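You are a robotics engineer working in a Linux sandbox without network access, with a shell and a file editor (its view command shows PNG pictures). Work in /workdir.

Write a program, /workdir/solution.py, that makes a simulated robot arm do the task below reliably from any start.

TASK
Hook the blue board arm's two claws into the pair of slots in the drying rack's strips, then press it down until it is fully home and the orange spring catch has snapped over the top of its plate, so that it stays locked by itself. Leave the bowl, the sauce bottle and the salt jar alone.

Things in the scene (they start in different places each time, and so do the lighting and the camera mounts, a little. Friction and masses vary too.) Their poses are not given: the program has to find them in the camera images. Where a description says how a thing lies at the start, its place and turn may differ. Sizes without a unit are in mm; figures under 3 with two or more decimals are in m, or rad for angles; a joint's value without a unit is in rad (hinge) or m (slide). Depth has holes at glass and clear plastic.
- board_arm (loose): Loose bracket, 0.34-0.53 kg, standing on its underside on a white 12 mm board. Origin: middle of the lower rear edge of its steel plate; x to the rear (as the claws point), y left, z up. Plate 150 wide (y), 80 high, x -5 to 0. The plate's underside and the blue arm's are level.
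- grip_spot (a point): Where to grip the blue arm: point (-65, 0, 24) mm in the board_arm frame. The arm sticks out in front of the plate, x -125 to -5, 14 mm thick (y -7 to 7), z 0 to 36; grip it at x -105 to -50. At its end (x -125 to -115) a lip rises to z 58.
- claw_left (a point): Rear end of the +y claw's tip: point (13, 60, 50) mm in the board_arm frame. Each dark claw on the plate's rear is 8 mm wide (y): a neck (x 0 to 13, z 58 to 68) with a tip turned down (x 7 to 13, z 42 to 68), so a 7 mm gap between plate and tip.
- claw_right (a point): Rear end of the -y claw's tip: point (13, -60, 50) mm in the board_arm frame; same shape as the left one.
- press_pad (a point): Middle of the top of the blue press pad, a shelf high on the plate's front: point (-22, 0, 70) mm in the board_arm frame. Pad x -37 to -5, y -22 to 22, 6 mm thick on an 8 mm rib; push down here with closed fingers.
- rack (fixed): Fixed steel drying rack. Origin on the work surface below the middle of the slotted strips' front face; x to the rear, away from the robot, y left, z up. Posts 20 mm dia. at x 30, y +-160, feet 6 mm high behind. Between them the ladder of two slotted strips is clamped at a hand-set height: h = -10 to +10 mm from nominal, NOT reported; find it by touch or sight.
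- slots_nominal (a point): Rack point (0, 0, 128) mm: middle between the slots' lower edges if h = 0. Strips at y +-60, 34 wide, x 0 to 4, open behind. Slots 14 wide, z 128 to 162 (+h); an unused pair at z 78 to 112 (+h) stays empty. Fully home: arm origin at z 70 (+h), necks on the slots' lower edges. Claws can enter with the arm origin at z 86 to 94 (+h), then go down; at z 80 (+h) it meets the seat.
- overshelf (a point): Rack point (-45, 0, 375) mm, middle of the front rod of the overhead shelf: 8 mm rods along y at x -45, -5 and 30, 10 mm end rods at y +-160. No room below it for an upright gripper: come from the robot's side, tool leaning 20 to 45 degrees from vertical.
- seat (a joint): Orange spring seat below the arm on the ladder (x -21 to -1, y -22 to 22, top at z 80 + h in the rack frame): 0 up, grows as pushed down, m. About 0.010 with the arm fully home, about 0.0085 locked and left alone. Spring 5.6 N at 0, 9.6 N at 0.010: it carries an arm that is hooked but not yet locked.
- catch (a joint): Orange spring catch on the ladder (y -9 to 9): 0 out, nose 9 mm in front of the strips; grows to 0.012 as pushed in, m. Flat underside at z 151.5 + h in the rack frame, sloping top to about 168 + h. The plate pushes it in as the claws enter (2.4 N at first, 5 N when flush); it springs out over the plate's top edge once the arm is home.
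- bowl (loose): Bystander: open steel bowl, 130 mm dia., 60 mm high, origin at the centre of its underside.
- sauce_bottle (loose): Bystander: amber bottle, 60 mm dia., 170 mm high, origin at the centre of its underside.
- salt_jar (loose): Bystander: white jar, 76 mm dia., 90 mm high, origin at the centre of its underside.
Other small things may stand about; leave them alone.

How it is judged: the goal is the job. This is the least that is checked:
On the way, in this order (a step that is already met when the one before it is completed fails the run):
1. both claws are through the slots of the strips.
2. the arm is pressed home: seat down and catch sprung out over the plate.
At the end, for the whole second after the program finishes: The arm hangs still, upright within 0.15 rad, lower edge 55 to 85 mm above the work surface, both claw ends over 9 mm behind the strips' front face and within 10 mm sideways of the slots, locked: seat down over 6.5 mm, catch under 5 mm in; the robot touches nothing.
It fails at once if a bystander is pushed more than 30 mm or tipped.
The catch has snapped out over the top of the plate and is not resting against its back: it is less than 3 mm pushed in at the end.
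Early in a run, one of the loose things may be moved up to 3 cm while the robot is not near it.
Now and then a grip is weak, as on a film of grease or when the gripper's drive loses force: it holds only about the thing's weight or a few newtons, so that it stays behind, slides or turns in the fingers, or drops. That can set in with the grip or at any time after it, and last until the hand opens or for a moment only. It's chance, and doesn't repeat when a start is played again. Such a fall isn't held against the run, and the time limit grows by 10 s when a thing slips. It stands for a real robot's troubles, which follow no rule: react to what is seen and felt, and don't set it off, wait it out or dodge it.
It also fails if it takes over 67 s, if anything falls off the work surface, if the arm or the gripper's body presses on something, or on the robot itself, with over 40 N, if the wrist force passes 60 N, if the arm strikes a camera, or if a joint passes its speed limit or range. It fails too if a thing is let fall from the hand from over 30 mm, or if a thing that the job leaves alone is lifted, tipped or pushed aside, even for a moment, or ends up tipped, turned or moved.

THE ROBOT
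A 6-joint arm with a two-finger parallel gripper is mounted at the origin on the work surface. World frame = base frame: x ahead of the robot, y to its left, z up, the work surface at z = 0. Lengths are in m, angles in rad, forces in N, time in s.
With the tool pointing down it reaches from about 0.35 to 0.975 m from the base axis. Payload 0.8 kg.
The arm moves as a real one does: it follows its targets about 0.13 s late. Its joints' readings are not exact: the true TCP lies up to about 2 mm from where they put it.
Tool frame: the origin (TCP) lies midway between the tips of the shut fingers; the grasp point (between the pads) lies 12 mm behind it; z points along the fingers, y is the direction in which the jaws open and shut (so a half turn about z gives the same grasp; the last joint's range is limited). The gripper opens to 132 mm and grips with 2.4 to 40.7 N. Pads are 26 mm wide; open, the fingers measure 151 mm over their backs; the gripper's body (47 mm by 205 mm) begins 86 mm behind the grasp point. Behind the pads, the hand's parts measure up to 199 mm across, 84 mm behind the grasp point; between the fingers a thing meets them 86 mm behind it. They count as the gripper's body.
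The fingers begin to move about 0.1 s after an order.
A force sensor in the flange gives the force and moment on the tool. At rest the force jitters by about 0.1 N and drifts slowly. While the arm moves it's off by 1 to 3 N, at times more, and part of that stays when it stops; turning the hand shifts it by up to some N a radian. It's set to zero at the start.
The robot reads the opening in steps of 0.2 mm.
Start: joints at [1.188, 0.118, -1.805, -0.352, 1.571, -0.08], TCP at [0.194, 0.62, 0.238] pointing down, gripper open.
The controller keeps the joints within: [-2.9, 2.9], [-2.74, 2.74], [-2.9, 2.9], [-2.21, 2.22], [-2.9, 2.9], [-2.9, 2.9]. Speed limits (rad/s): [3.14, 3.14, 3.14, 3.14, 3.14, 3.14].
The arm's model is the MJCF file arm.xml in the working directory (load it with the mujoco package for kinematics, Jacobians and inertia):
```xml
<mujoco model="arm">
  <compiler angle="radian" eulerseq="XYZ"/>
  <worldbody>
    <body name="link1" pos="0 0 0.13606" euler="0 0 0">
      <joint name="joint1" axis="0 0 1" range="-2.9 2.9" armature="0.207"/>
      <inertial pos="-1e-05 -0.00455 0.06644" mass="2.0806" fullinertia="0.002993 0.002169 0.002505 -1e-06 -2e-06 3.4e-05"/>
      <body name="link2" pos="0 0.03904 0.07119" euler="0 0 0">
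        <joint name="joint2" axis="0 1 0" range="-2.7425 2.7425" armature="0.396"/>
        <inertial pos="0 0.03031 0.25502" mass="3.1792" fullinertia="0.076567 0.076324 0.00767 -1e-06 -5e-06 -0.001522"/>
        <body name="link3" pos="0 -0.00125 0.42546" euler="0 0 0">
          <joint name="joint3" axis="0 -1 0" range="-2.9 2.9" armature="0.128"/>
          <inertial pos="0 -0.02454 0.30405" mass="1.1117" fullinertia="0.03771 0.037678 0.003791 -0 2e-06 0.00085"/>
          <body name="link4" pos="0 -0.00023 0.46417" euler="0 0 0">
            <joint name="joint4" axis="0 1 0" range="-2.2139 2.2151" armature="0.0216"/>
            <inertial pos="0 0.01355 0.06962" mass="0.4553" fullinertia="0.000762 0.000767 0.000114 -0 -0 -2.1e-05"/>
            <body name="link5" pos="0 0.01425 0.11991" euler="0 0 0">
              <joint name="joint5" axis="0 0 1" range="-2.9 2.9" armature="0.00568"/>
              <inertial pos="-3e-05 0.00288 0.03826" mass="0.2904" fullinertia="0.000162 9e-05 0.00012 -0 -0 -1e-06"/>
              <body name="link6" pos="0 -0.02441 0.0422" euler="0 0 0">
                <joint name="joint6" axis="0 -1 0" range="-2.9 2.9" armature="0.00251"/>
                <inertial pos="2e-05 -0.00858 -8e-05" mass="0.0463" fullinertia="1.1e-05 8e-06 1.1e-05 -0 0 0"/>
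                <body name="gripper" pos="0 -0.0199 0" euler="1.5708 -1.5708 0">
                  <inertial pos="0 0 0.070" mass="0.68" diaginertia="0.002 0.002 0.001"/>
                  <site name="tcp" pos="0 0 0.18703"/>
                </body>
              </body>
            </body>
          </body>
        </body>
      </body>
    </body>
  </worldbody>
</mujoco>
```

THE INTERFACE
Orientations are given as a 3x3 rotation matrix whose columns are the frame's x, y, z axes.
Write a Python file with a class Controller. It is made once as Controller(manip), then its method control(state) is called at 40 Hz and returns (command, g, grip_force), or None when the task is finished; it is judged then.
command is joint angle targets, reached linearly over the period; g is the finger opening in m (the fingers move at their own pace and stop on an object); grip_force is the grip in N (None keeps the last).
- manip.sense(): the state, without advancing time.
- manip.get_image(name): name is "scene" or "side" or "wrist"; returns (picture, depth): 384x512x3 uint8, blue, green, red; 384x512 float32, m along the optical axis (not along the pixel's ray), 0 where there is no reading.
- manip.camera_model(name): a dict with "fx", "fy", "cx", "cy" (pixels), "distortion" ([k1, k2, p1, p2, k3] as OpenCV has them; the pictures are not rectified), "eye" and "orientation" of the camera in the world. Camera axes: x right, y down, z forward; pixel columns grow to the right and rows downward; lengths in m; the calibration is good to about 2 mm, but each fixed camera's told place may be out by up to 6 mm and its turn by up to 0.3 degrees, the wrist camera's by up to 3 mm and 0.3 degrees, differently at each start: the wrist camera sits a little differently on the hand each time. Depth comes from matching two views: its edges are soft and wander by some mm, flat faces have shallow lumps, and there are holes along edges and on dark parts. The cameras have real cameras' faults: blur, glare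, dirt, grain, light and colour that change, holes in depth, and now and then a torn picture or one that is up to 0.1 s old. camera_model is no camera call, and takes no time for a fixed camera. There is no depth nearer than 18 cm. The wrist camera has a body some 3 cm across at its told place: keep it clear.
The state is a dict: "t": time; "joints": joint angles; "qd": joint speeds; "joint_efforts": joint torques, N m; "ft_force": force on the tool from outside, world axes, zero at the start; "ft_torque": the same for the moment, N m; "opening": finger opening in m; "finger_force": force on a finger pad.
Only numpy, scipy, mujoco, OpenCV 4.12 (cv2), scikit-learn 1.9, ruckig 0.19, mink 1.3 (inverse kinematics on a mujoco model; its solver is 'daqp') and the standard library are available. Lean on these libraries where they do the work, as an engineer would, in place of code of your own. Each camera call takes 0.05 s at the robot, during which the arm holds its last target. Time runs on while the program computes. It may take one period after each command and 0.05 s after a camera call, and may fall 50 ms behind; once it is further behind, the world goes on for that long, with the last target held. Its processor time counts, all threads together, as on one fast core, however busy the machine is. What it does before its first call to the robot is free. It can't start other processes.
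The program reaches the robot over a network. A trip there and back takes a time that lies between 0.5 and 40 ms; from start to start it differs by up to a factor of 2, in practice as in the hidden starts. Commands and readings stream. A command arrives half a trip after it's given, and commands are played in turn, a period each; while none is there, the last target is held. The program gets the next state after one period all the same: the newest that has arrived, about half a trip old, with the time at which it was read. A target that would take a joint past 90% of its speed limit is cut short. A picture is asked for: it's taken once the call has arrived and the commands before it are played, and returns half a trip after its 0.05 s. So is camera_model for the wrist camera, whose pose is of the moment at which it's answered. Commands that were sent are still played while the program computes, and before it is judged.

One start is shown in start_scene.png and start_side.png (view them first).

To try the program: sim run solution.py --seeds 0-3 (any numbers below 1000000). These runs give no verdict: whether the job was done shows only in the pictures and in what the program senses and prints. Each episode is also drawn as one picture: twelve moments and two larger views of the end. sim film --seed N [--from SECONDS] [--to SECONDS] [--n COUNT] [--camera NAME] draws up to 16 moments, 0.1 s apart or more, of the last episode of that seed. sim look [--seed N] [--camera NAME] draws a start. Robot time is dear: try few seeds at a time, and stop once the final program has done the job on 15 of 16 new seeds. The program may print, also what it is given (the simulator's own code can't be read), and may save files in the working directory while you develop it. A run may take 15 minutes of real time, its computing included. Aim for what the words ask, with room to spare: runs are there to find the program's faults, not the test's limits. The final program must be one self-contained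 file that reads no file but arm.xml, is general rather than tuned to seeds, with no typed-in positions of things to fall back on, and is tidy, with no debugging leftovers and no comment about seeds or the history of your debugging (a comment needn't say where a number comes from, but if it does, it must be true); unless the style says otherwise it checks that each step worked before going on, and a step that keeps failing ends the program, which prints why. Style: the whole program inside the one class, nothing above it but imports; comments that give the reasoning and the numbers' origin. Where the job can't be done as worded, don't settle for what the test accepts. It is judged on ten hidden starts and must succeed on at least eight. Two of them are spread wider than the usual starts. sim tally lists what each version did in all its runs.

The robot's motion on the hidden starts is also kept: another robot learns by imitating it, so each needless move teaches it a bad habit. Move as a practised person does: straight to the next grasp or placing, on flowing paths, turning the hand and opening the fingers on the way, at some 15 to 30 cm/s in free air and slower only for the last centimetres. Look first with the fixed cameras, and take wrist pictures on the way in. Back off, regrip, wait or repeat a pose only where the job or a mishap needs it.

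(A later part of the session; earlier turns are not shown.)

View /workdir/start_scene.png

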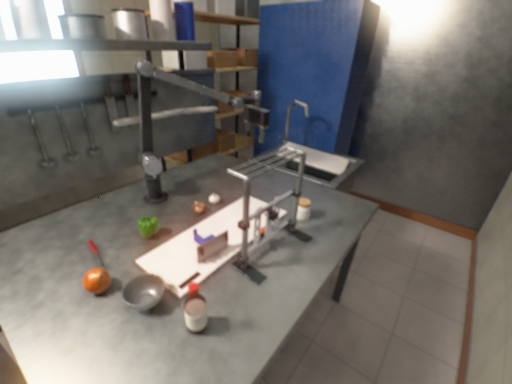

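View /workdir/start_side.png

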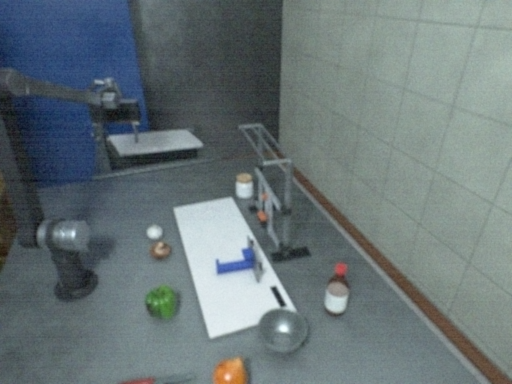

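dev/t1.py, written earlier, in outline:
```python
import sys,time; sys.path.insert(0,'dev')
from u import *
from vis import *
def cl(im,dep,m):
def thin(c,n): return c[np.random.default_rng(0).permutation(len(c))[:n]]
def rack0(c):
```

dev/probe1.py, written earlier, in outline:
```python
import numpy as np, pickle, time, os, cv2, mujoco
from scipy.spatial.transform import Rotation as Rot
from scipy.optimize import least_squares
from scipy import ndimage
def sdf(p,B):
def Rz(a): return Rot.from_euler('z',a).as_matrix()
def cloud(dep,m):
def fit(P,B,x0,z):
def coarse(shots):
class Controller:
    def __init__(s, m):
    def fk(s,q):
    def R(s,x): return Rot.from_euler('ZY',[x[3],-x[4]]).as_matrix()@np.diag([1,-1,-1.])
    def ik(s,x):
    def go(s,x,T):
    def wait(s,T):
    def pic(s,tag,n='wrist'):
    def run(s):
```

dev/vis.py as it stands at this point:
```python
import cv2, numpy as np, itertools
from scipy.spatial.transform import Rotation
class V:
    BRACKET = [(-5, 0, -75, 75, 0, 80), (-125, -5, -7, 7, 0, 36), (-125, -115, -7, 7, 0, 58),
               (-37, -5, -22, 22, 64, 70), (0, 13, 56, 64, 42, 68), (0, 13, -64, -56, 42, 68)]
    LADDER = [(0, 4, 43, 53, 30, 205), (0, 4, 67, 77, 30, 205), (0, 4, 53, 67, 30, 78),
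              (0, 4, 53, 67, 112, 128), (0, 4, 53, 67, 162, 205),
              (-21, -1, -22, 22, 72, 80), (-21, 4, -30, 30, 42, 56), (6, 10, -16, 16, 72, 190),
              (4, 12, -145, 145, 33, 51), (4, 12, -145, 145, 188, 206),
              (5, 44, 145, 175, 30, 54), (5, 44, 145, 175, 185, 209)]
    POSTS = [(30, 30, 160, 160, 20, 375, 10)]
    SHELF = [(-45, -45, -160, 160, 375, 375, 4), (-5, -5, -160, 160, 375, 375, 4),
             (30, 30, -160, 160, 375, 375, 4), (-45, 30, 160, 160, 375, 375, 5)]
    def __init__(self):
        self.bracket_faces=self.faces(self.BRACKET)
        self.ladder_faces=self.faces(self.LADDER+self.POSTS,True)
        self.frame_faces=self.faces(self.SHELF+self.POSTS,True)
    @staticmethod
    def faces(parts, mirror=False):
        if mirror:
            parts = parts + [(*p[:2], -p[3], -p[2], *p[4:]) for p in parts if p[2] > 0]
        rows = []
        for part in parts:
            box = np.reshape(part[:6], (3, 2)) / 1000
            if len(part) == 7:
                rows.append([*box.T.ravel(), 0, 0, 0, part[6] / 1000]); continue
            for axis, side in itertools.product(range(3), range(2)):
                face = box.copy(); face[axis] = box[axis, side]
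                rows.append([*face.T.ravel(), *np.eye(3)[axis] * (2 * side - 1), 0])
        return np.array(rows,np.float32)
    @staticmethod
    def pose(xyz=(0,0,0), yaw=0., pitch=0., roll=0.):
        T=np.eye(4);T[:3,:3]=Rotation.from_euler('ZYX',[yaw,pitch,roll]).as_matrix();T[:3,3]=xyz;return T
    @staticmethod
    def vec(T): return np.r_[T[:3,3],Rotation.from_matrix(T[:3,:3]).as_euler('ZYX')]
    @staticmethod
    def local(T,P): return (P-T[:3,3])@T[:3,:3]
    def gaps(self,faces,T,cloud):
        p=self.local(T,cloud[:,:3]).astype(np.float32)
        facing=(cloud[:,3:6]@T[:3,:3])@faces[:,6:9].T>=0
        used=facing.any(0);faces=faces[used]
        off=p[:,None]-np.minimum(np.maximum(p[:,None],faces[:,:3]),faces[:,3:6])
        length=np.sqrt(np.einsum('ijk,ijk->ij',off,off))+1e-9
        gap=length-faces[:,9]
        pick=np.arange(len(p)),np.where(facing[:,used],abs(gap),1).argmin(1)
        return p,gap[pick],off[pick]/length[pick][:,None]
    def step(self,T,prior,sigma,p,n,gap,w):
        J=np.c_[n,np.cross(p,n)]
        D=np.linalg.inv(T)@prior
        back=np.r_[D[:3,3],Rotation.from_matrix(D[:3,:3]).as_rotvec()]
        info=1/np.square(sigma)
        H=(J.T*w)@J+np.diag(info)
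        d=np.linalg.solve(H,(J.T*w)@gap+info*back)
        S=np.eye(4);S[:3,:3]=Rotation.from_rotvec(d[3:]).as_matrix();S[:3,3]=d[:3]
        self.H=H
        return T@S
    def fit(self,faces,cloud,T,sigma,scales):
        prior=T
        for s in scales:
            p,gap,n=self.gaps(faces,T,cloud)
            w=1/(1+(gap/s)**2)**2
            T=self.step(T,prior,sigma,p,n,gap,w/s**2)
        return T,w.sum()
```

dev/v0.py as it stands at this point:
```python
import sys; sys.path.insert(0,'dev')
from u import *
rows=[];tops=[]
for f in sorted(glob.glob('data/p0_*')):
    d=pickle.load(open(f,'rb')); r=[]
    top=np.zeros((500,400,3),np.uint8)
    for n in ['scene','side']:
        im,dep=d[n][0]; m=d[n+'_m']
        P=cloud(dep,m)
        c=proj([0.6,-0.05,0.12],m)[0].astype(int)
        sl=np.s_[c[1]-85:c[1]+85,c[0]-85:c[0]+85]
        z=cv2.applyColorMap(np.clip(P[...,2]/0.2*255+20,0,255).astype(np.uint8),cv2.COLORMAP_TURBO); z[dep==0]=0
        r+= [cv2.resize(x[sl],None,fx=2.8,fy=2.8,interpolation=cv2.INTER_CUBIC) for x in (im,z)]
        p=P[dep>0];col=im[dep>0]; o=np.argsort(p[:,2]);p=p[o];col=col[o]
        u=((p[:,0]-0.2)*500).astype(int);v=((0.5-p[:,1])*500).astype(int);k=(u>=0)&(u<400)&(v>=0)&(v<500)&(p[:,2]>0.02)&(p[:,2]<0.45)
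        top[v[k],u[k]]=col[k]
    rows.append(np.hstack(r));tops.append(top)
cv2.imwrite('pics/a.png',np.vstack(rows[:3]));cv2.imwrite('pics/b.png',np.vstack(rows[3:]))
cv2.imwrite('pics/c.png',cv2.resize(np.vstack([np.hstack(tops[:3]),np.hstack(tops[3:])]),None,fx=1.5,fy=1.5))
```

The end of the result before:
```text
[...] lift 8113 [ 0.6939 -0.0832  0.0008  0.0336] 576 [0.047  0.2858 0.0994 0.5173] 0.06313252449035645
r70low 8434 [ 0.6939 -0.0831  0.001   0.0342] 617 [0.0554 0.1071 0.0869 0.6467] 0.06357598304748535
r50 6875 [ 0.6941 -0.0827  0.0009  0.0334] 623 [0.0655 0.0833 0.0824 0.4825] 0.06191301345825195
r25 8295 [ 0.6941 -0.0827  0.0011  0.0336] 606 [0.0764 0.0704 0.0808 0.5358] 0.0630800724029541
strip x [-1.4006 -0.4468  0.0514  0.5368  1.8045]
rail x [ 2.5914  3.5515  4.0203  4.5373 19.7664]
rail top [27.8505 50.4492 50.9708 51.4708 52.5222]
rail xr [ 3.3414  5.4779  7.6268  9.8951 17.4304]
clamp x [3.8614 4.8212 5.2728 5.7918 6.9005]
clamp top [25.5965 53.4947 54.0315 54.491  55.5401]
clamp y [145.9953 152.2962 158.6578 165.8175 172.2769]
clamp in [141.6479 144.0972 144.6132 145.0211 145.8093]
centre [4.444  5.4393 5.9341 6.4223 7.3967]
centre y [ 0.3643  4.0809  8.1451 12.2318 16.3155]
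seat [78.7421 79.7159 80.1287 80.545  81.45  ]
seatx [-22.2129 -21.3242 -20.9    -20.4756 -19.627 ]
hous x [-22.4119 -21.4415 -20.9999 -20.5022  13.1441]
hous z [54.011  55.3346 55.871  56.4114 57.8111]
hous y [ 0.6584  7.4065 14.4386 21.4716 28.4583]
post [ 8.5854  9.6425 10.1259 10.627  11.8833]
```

```bash
cd /workdir; python - <<'E'
s=open('dev/vis.py').read()
s=s.replace("""        facing=(cloud[:,3:6]@T[:3,:3])@faces[:,6:9].T>=0
""","""        view=(cloud[:,3:6]@T[:3,:3]).astype(np.float32)
        facing=view@faces[:,6:9].T>=0
""").replace("gap=length-faces[:,9]","gap=length-faces[:,9]*np.clip(1+3*np.einsum('ijk,ik->ij',off,view)/length,-1,1)")
s+='''
    OUTLINE=[((0,-72,80),(0,72,80)),((-5,75,4),(-5,75,76)),((-5,-75,4),(-5,-75,76)),((-5,40,0),(-5,72,0)),((-5,-40,0),(-5,-72,0)),
       ((-35,22,70),(-8,22,70)),((-35,-22,70),(-8,-22,70)),((-37,-20,64),(-37,20,64)),((-5,-20,70),(-5,20,70)),((-44,7,36),(-26,7,36))]
    def project(self,m,P):
        K=np.array([[m['fx'],0,m['cx']],[0,m['fy'],m['cy']],[0,0,1]])
        c=(P-m['eye'])@m['orientation']
        return cv2.projectPoints(c,np.zeros(3),np.zeros(3),K,m['distortion'])[0].reshape(-1,2)
    def edges(self,im,m,T,sigma,reaches=(10,6,4,3,3)):
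        ends=np.array(self.OUTLINE)/1000
        p=np.vstack([np.linspace(a,b,int(np.linalg.norm(b-a)/.004)+2) for a,b in ends])
        along=np.vstack([np.tile((b-a)/np.linalg.norm(b-a),(int(np.linalg.norm(b-a)/.004)+2,1)) for a,b in ends])
        img=cv2.GaussianBlur(np.sqrt(im.astype(np.float32)+10),(0,0),.8)
        prior=T
        for reach in reaches:
            ray=p-self.local(T,m['eye']);n=np.cross(ray,along);n/=np.linalg.norm(n,axis=1)[:,None]
            px=np.linalg.norm(ray,axis=1)/m['fx']
            W=lambda q:self.project(m,q@T[:3,:3].T+T[:3,3])
            uv=W(p);du=W(p+n*px[:,None])-uv;dv=W(p+along*px[:,None])-uv
            s=np.arange(-reach-2,reach+3);t=np.arange(-3,4,1.5)
            grid=(uv[:,None,None]+du[:,None,None]*s[None,:,None,None]+dv[:,None,None]*t[None,None,:,None]).astype(np.float32)
            prof=cv2.remap(img,grid.reshape(len(p),-1,2),None,cv2.INTER_LINEAR,borderMode=cv2.BORDER_REPLICATE).reshape(len(p),len(s),len(t),3).mean(2)
            g=np.linalg.norm(prof[:,2:]-prof[:,:-2],axis=2)
            mid=g[:,1:-1];peak=(mid>g[:,:-2])&(mid>=g[:,2:])&(mid>.35)
            score=peak*np.minimum(mid,2)*np.exp(-.5*(s[2:-2]/reach)**2)
            k=score.argmax(1);i=np.arange(len(p));a,b,c=g[i,k],g[i,k+1],g[i,k+2]
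            off=s[2:-2][k]+.5*(a-c)/np.minimum(a-2*b+c,-1e-6)
            ok=peak[i,k];off=np.where(ok,off,0)
            sc=reach/3
            w=ok/(1+(off/sc)**2)**2
            T=self.step(T,prior,sigma,p,n,off*px,w/(sc*px)**2)
        self.dbg=(uv,uv+du*off[:,None],w)
        return T,w.mean()
'''
open('dev/vis.py','w').write(s)
E
python dev/t1.py | head -30 | cut -c1-130; cat > dev/t2.py <<'E'
import sys,time; sys.path.insert(0,'dev')
from t1 import *
from probe1 import Controller
C=Controller(None);ims=[]
for f in sorted(glob.glob('data/p1_*')):
    d=pickle.load(open(f,'rb'));T0=v.pose([*d['br'][:2],.012],d['br'][2]);print(d['br'])
    for p in d['pics'][2:-1]:
        t,R=C.fk(p['b']['joints']);H=np.eye(4);H[:3,:3]=R@np.diag([1,-1,-1]);H[:3,3]=t;H=H@v.pose(pitch=.5)
        if 'pre' in p['tag']:
            c=cl(*p['im'],p['m']);L=v.local(T0,c[:,:3]);c=c[(abs(L[:,0]+.055)<.085)&(abs(L[:,1])<.09)&(L[:,2]>.01)&(L[:,2]<.1)]
            T0,s=v.fit(v.bracket_faces,thin(c,600),T0,[.03,.03,.01,1e-5,1e-5,.3],[.008]*3+[.004]*3+[.002]*4+[.001]*3);print(p['tag'],'cloud',v.vec(T0),s)
            T,s=v.edges(p['im'][0],p['m'],T0,[.005]*3+[.02]*3);print('   edges',v.vec(T),s)
        elif 'far' not in p['tag']:
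            if p['tag']=='at': print('cloud in hand',v.vec(np.linalg.inv(H)@T0))
            t=time.time();T,s=v.edges(p['im'][0],p['m'],H@v.pose([.057,0,-.0125]) if p['tag']!='at' else T0,[.005]*3+[.03]*3);print(p['tag'],v.vec(np.linalg.inv(H)@T),s,time.time()-t)
            im=cv2.resize(p['im'][0][:220],None,fx=2,fy=2)
            for a,b,w in zip(*v.dbg):
                cv2.circle(im,tuple((a*2+.5).astype(int)),1,(0,0,255),-1);cv2.circle(im,tuple((b*2+.5).astype(int)),1,(0,255,0) if w>.5 else (0,255,255),-1)
            if p['tag'] in('lift','r70low','r50'):ims.append(im)
cv2.imwrite('pics/a.png',np.hstack([np.vstack(ims[:3]),np.vstack(ims[3:])]))
E
python dev/t2.py
```

View /workdir/pics/a.png

```text
data/p0_0_26021.pkl [ 0.669  -0.0254  0.     -0.1619] 362 [ 0.6698 -0.0244 -0.005  -0.1535] 385 0.07685184478759766
data/p0_0_26021.pkl [ 0.6692 -0.0247  0.     -0.1621] 363 [ 0.6696 -0.0245 -0.0058 -0.1758] 390 0.07729673385620117
data/p0_1_27522.pkl [ 0.688   0.0521 -0.      0.1759] 387 [0.6888 0.0523 0.0045 0.1741] 461 0.07247567176818848
data/p0_1_27522.pkl [ 0.6871  0.0515 -0.      0.1846] 377 [0.6885 0.0519 0.0044 0.1763] 467 0.07474303245544434
data/p0_2_27615.pkl [ 0.6933 -0.0837 -0.      0.0402] 348 [ 0.6954 -0.0831 -0.004   0.0301] 428 0.07478809356689453
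data/p0_2_27615.pkl [ 0.6935 -0.0833 -0.      0.0344] 340 [ 0.6958 -0.083  -0.0039  0.023 ] 412 0.07427620887756348
data/p0_3_25874.pkl [ 0.6854 -0.0536  0.     -0.1915] 292 [ 0.6869 -0.0525  0.0083 -0.1975] 455 0.07332944869995117
data/p0_3_25874.pkl [ 0.6861 -0.0532  0.     -0.1941] 301 [ 0.687  -0.0524  0.0086 -0.2002] 459 0.07244491577148438
data/p0_4_25175.pkl [ 0.7019  0.0791  0.     -0.1594] 357 [ 0.7028  0.0784  0.0073 -0.1626] 427 0.07294821739196777
data/p0_4_25175.pkl [ 0.7022  0.0778  0.     -0.17  ] 324 [ 0.7041  0.0783  0.0067 -0.1753] 461 0.0737917423248291
data/p0_5_26516.pkl [ 0.7047 -0.0221  0.     -0.0808] 365 [ 0.7053 -0.0222  0.0009 -0.081 ] 487 0.07291173934936523
data/p0_5_26516.pkl [ 0.7049 -0.0219  0.     -0.0808] 364 [ 0.7058 -0.0218  0.001  -0.0844] 467 0.07229351997375488
data/p1_25175.pkl [ 0.7025  0.0783  0.0067 -0.1648  0.      0.    ]
far 12696 [ 0.7085  0.0807  0.0053 -0.1645] 487 [0.0543 0.1375 0.1041 0.6095] 0.07345223426818848
far2 16878 [ 0.7082  0.0806  0.005  -0.1659] 553 [0.0496 0.1314 0.1098 0.573 ] 0.07414603233337402
r70low 9870 [ 0.7079  0.0806  0.005  -0.1642] 605 [0.0608 0.11   0.0726 0.6557] 0.07626605033874512
r50 7905 [ 0.708   0.0811  0.0047 -0.1651] 619 [0.0617 0.0854 0.1018 0.496 ] 0.07577633857727051
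r25 8289 [ 0.708   0.0809  0.0047 -0.1654] 595 [0.075  0.0765 0.0778 0.5311] 0.0734257698059082
data/p1_27615.pkl [ 0.6961 -0.083  -0.0037  0.0272 -0.      0.    ]
far 13520 [ 0.6934 -0.0832  0.001   0.0346] 483 [0.0546 0.1183 0.1207 0.6322] 0.09070515632629395
far2 18751 [ 0.6936 -0.0828  0.001   0.035 ] 537 [0.0508 0.1333 0.1042 0.5926] 0.07647085189819336
pre 10258 [ 0.6937 -0.0838  0.0011  0.0341] 541 [0.0545 0.2188 0.0738 0.6366] 0.07554769515991211
pre2 9433 [ 0.6939 -0.0826  0.0006  0.0347] 554 [0.0461 0.3131 0.1169 0.491 ] 0.07631134986877441
at 1207 [ 0.694  -0.0831 -0.0062  0.0336] 579 [0.0442 9.997  0.124  2.638 ] 0.07310247421264648
grip 1143 [ 0.6939 -0.0822 -0.0069  0.0336] 561 [0.0442 1.0566 0.1677 2.7182] 0.0732889175415039
lift 8112 [ 0.6938 -0.0827  0.0008  0.0336] 580 [0.0469 0.2865 0.0976 0.5166] 0.07505583763122559
r70low 8425 [ 0.6939 -0.0832  0.0009  0.0341] 617 [0.0574 0.102  0.0847 0.6598] 0.09079766273498535
r50 6875 [ 0.6941 -0.0826  0.001   0.0333] 605 [0.0652 0.086  0.085  0.4759] 0.07479524612426758
r25 8293 [ 0.694  -0.0828  0.0012  0.034 ] 610 [0.0743 0.0711 0.0817 0.5249] 0.07559466361999512
strip x [-1.4072 -0.4443  0.0433  0.5363  1.814 ]
[0.4946 0.028  0.0888]
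pre cloud [ 0.5159  0.0227  0.0098  0.0872 -0.     -0.    ] 410.90558
   edges [ 0.5174  0.0215  0.0076  0.0863 -0.0074 -0.007 ] 0.7091294200673598
pre2 cloud [ 0.5161  0.023   0.0105  0.0876  0.     -0.    ] 425.31635
   edges [ 0.5172  0.0221  0.0091  0.0871 -0.0043 -0.003 ] 0.7655997675005001
cloud in hand [ 0.077  -0.0078 -0.0147 -0.0035  0.0018  0.0005]
at [ 0.0779 -0.0096 -0.0163 -0.0068 -0.0024 -0.0023] 0.7509186577980039 0.016770601272583008
grip [ 0.0601 -0.0004 -0.0154  0.0045  0.0007 -0.0236] 0.12673260835739 0.019434690475463867
lift [ 0.0618 -0.0015 -0.0142 -0.012  -0.0265 -0.0354] 0.20319420885766437 0.017325639724731445
r70low [ 0.0553 -0.0001 -0.01    0.001   0.0211  0.0048] 0.14335481368794253 0.01761913299560547
r50 [ 0.0574  0.0002 -0.0117  0.0072  0.0068  0.0005] 0.1694498361482864 0.01700735092163086
r25 [ 0.0566 -0.0001 -0.0118  0.0043  0.021   0.001 ] 0.18667125235745244 0.017246246337890625
[ 0.5988 -0.0489  0.0419]
pre cloud [ 0.615  -0.0543  0.0134  0.0449  0.      0.    ] 412.28497
   edges [ 0.615  -0.0564  0.0095  0.0424  0.0259 -0.0049] 0.7489818869583391
pre2 cloud [ 0.6152 -0.0544  0.0133  0.0437 -0.      0.    ] 430.63354
   edges [ 0.6161 -0.0554  0.0106  0.0428  0.0046 -0.004 ] 0.7168655906815817
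cloud in hand [ 0.073  -0.0062 -0.0115  0.0017  0.0006  0.0002]
at [ 0.0746 -0.0075 -0.013  -0.0005 -0.0114 -0.0038] 0.6233310873362097 0.017136812210083008
grip [ 0.0589  0.0008 -0.0113 -0.0023 -0.0191 -0.0003] 0.16273253078793443 0.017421960830688477
lift [ 0.0584  0.0006 -0.0124 -0.0076 -0.0049 -0.0032] 0.19996601487226812 0.017558574676513672
r70low [ 0.0573 -0.0003 -0.0108 -0.0053 -0.0018 -0.0152] 0.22405697061320584 0.01741957664489746
r50 [ 0.0558 -0.0002 -0.0109 -0.0048  0.0207 -0.016 ] 0.24541582309614676 0.01709914207458496
r25 [ 0.0566  0.0003 -0.0084 -0.0055 -0.0096  0.0016] 0.23339871126010853 0.017035245895385742
```

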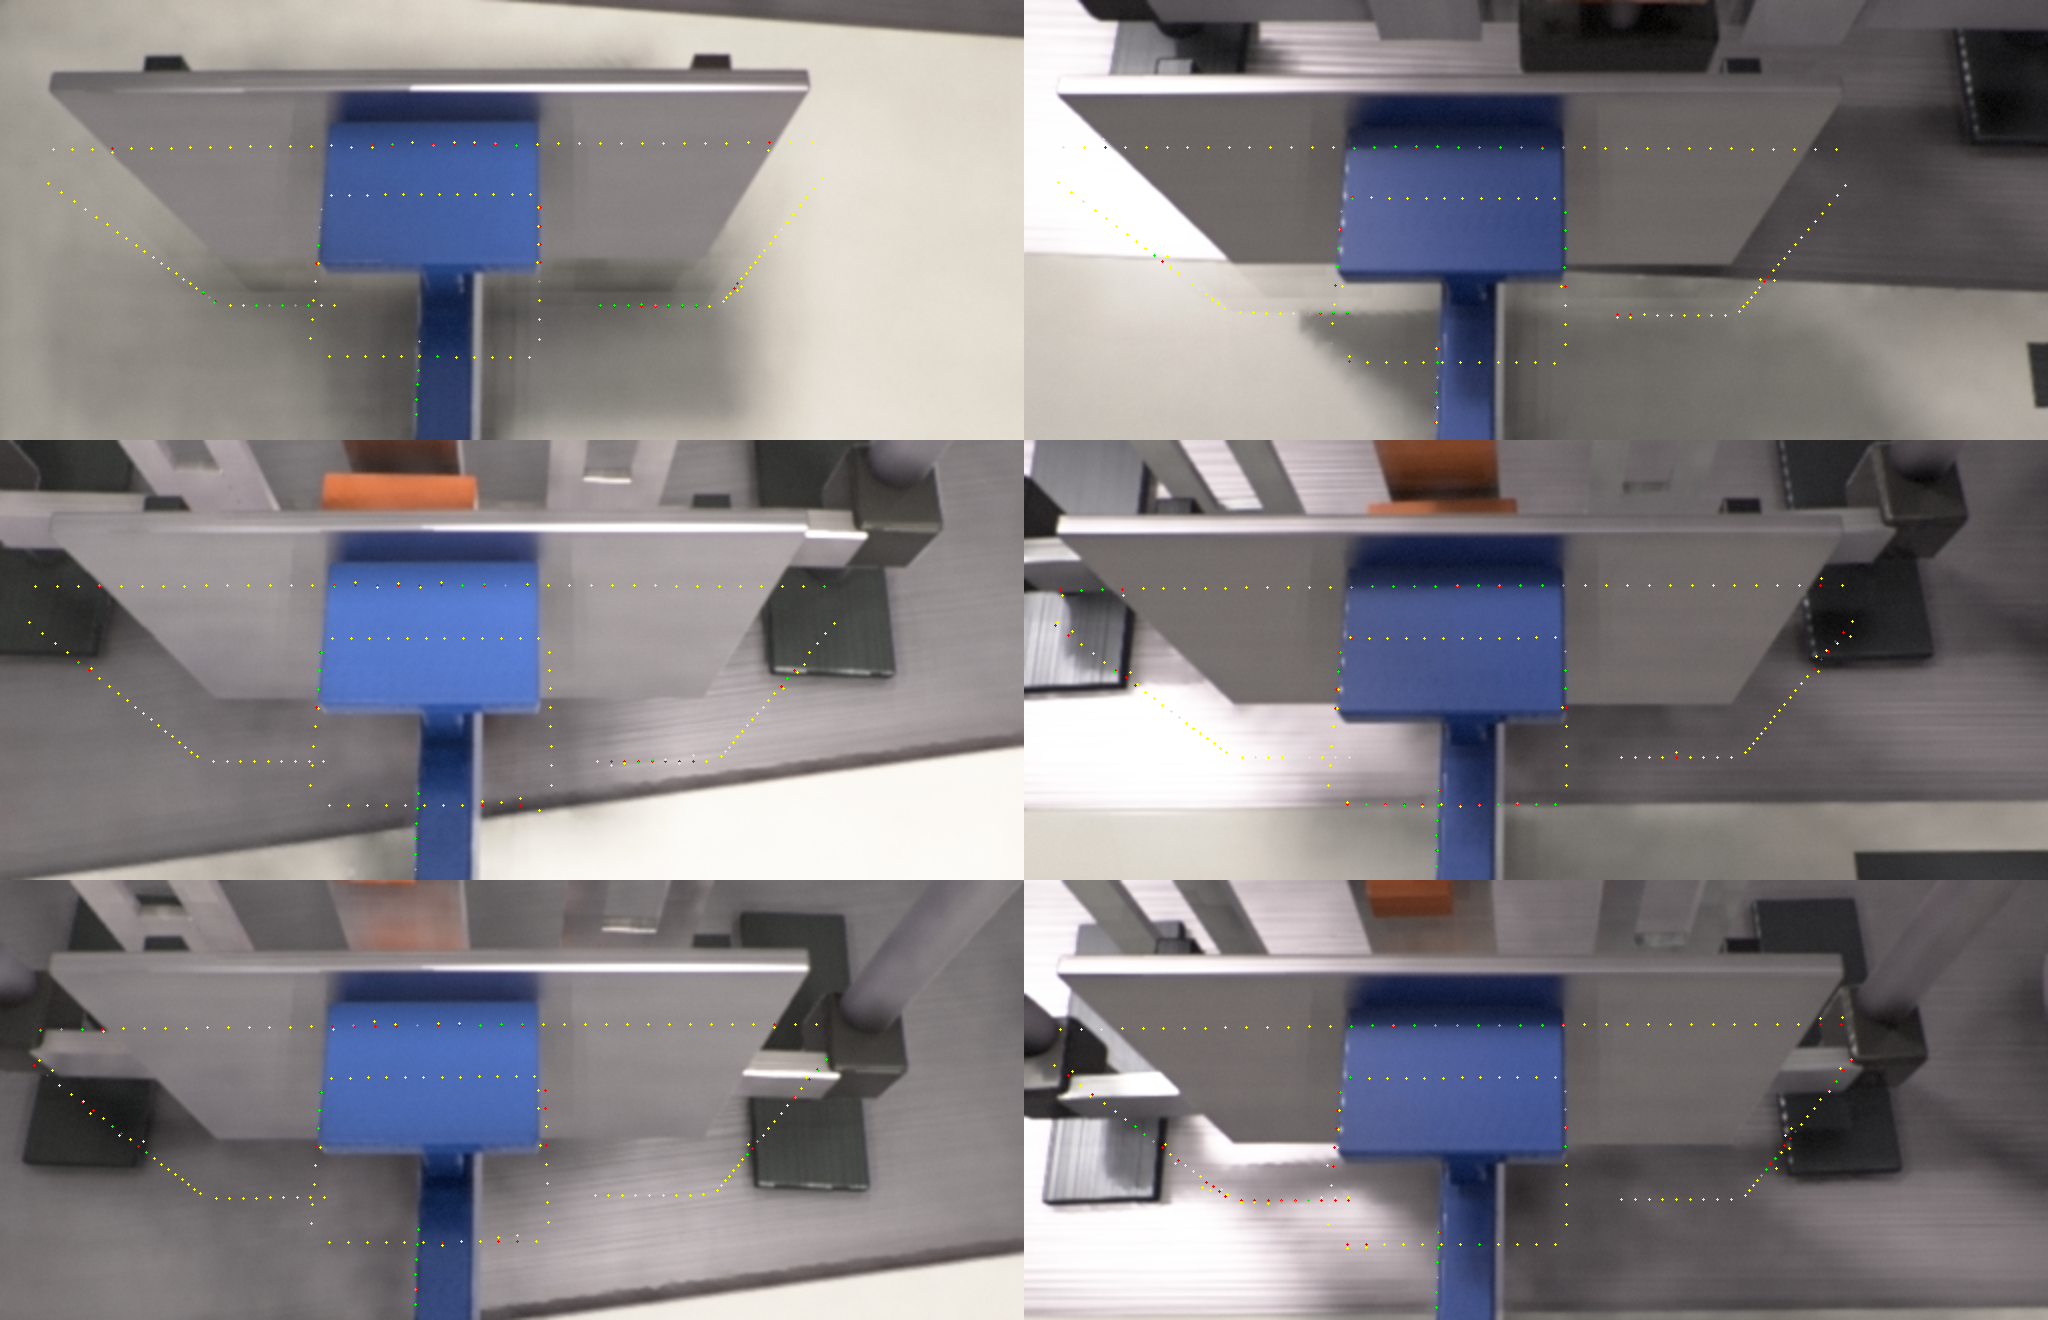

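```bash
cd /workdir; python - <<'E'
s=open('dev/t2.py').read()
s=s.replace("if p['tag']=='at': print(","if p['tag']=='at': G=v.vec(np.linalg.inv(H)@T0);G=v.pose([G[0],0,G[2]]);print(").replace("H@v.pose([.057,0,-.0125])","H@G")
open('dev/t2.py','w').write(s)
E
python dev/t2.py
```

View /workdir/pics/a.png

```text
[0.4946 0.028  0.0888]
pre cloud [ 0.5159  0.0227  0.0098  0.0872 -0.     -0.    ] 410.90558
   edges [ 0.5174  0.0215  0.0076  0.0863 -0.0074 -0.007 ] 0.7091294200673598
pre2 cloud [ 0.5161  0.023   0.0105  0.0876  0.     -0.    ] 425.31635
   edges [ 0.5172  0.0221  0.0091  0.0871 -0.0043 -0.003 ] 0.7655997675005001
cloud in hand [ 0.077  -0.0078 -0.0147 -0.0035  0.0018  0.0005]
at [ 0.0779 -0.0096 -0.0163 -0.0068 -0.0024 -0.0023] 0.7509186577980039 0.017061233520507812
grip [ 0.0781  0.0007 -0.0164 -0.0041  0.0009 -0.0063] 0.7867269954300241 0.01698136329650879
lift [ 0.0777  0.0007 -0.0171 -0.0023  0.0129 -0.0077] 0.7331079279012759 0.01732802391052246
r70low [ 0.0779  0.0009 -0.0161 -0.0015  0.0001 -0.0057] 0.7223216108585361 0.016747236251831055
r50 [ 0.078   0.0009 -0.0163 -0.0004 -0.0001 -0.005 ] 0.7073663952699315 0.01633477210998535
r25 [ 0.0782  0.0001 -0.0155 -0.0106 -0.0119 -0.0064] 0.784544460992356 0.016644954681396484
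[ 0.5988 -0.0489  0.0419]
pre cloud [ 0.615  -0.0543  0.0134  0.0449  0.      0.    ] 412.28497
   edges [ 0.615  -0.0564  0.0095  0.0424  0.0259 -0.0049] 0.7489818869583391
pre2 cloud [ 0.6152 -0.0544  0.0133  0.0437 -0.      0.    ] 430.63354
   edges [ 0.6161 -0.0554  0.0106  0.0428  0.0046 -0.004 ] 0.7168655906815817
cloud in hand [ 0.073  -0.0062 -0.0115  0.0017  0.0006  0.0002]
at [ 0.0746 -0.0075 -0.013  -0.0005 -0.0114 -0.0038] 0.6233310873362097 0.01825881004333496
grip [ 0.075   0.001  -0.0128 -0.0014 -0.0092 -0.0011] 0.6342663528763711 0.018923044204711914
lift [ 0.0746  0.0008 -0.0131 -0.0017  0.0008 -0.0025] 0.772406574579032 0.0185701847076416
r70low [ 0.0745  0.0008 -0.0127  0.0011 -0.0035 -0.0031] 0.7113169255582615 0.01929163932800293
r50 [ 0.0747  0.0009 -0.013  -0.0008 -0.0041 -0.0029] 0.5572737835621222 0.01998758316040039
r25 [ 0.0748  0.0015 -0.0122  0.008  -0.0125 -0.0017] 0.7036192763534369 0.01823568344116211
```

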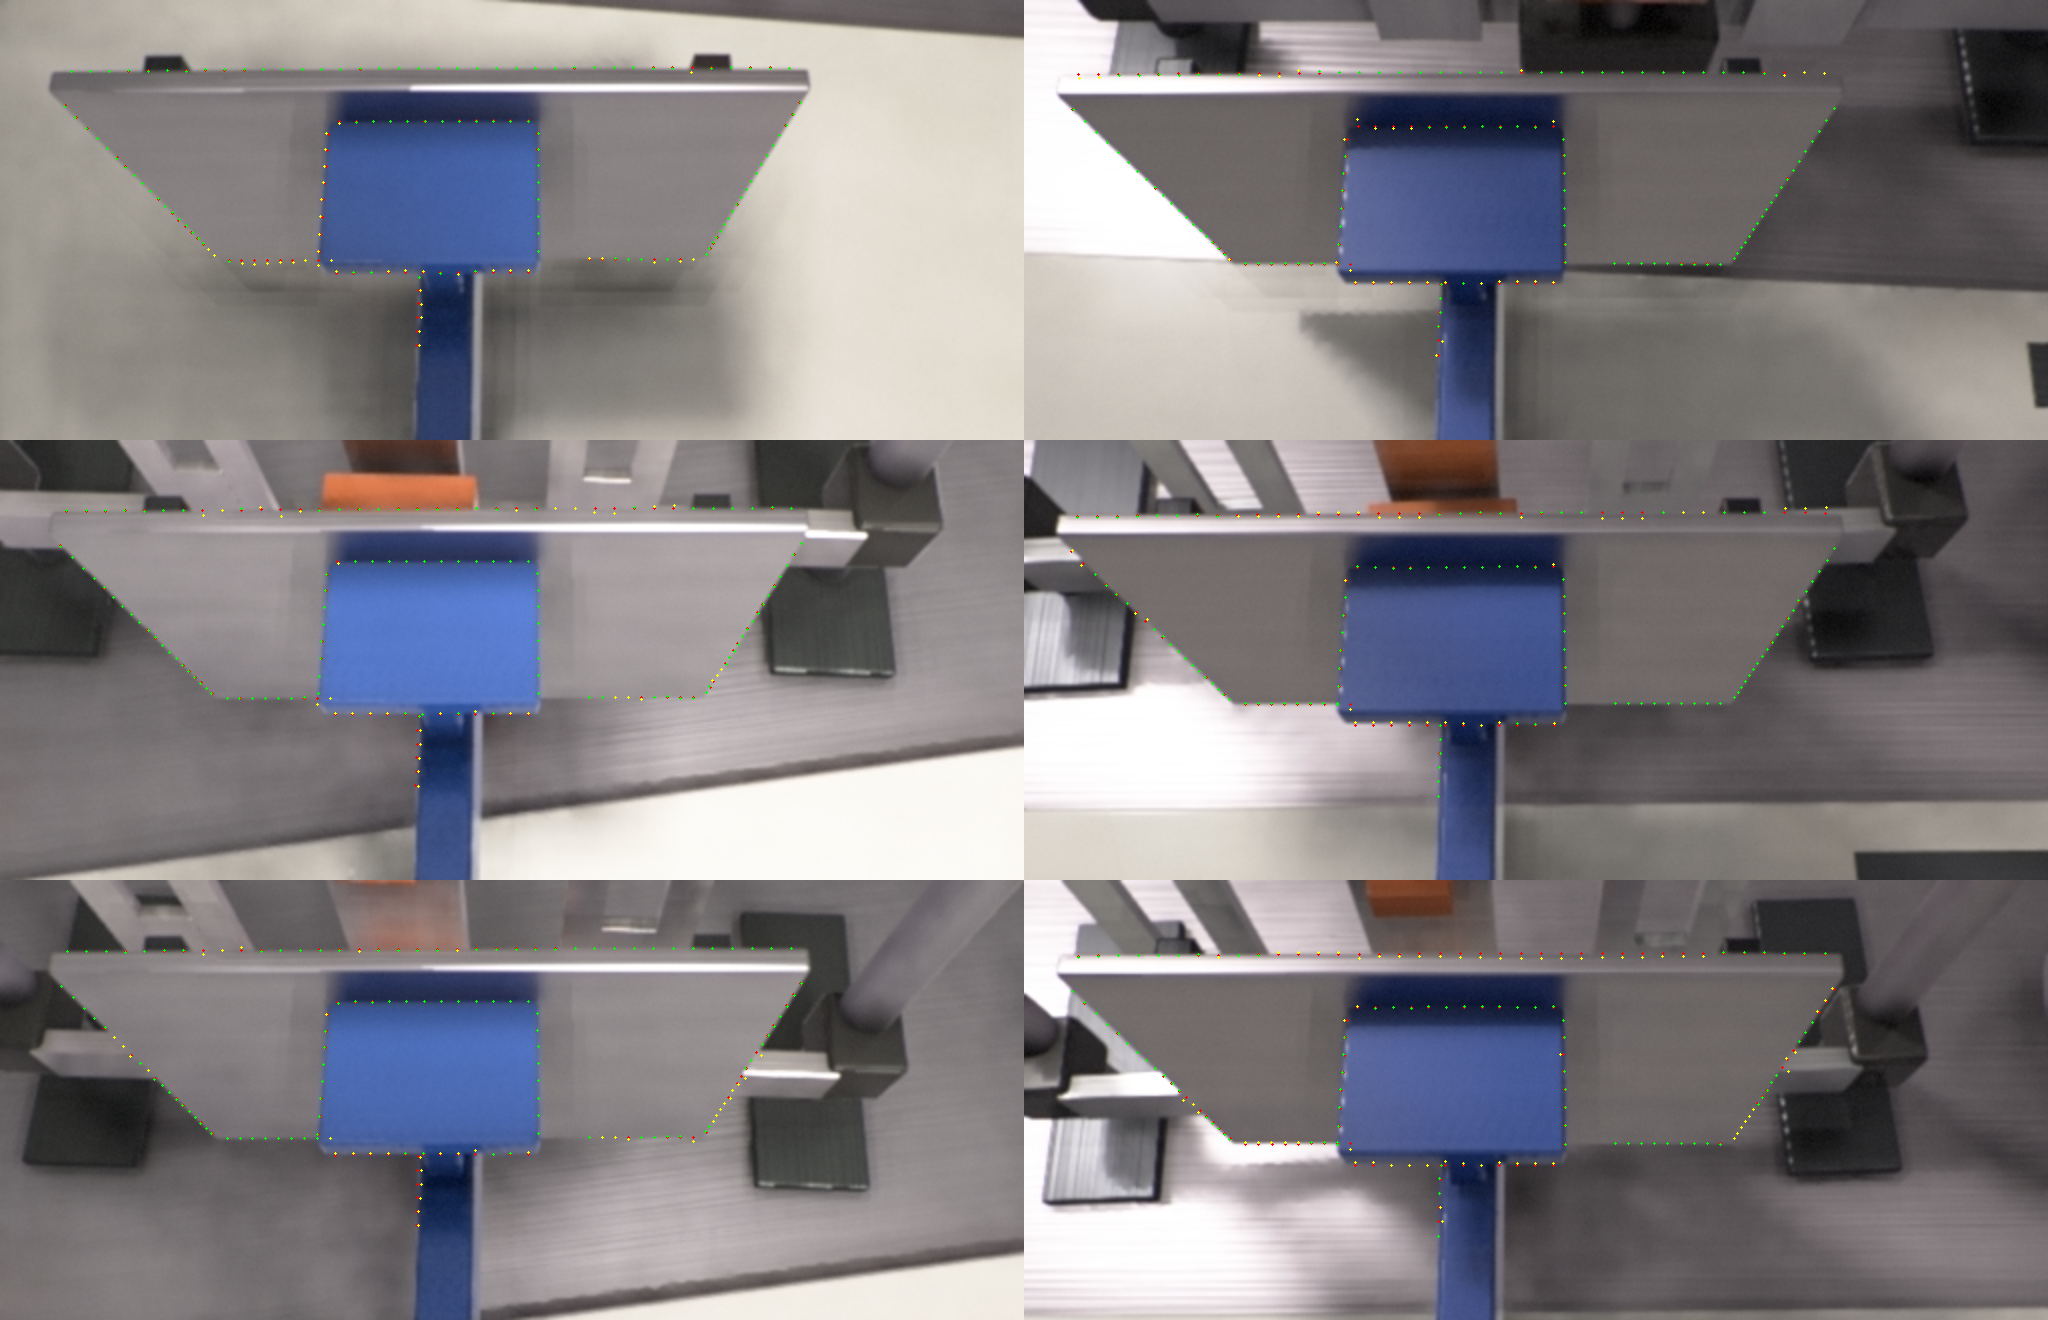

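```bash
cd /workdir; cat > dev/t3.py <<'E'
import sys,time; sys.path.insert(0,'dev')
from t1 import *
ims=[]
O=[]
for s in (1,-1):
    O+=[((0,s*43,60),(0,s*43,150)),((0,s*77,60),(0,s*77,150)),((0,s*53,82),(0,s*53,108)),((0,s*67,82),(0,s*67,108)),((-21,s*22,80),(-2,s*22,80)),((6,s*16,90),(6,s*16,140))]
v.OUTLINE=O
for f in sorted(glob.glob('data/p1_*')):
    d=pickle.load(open(f,'rb'))
    T0=rack0(np.vstack([cl(*p['im'],p['m']) for p in d['pics'][:2]]))[2]
    for p in d['pics'][2:4]:
        c=cl(*p['im'],p['m']);L=v.local(T0,c[:,:3]);c=c[(L[:,0]>-.03)&(L[:,0]<.05)&(abs(L[:,1])<.19)&(L[:,2]>.025)]
        T,s=v.fit(v.ladder_faces,thin(c,2000),T0,[.01,.01,.01,1e-5,1e-5,.05],[.008]*3+[.004]*3+[.002]*4+[.001]*12)
        T2,s=v.edges(p['im'][0],p['m'],T,[1e-5,.003,1e-5,1e-5,1e-5,1e-5],(4,3,3));print(v.vec(np.linalg.inv(T)@T2),s)
        v.edges(p['im'][0],p['m'],T,[1e-7]*6,(3,))
        im=cv2.resize(p['im'][0][:130],None,fx=3.5,fy=3.5,interpolation=cv2.INTER_CUBIC)
        for a,b,w in zip(*v.dbg):
            cv2.circle(im,tuple((a*3.5+1.75).astype(int)),1,(0,0,255),-1)
        ims.append(im)
cv2.imwrite('pics/a.png',np.vstack(ims))
E
python dev/t3.py
```

View /workdir/pics/a.png

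```text
[-0.     -0.0001 -0.     -0.     -0.      0.    ] 0.7318125905531231
[ 0.     -0.0001 -0.      0.      0.     -0.    ] 0.6826973294169291
[-0. -0. -0. -0. -0.  0.] 0.7029210171350501
[ 0.     -0.0003 -0.     -0.      0.     -0.    ] 0.643673062073692
```

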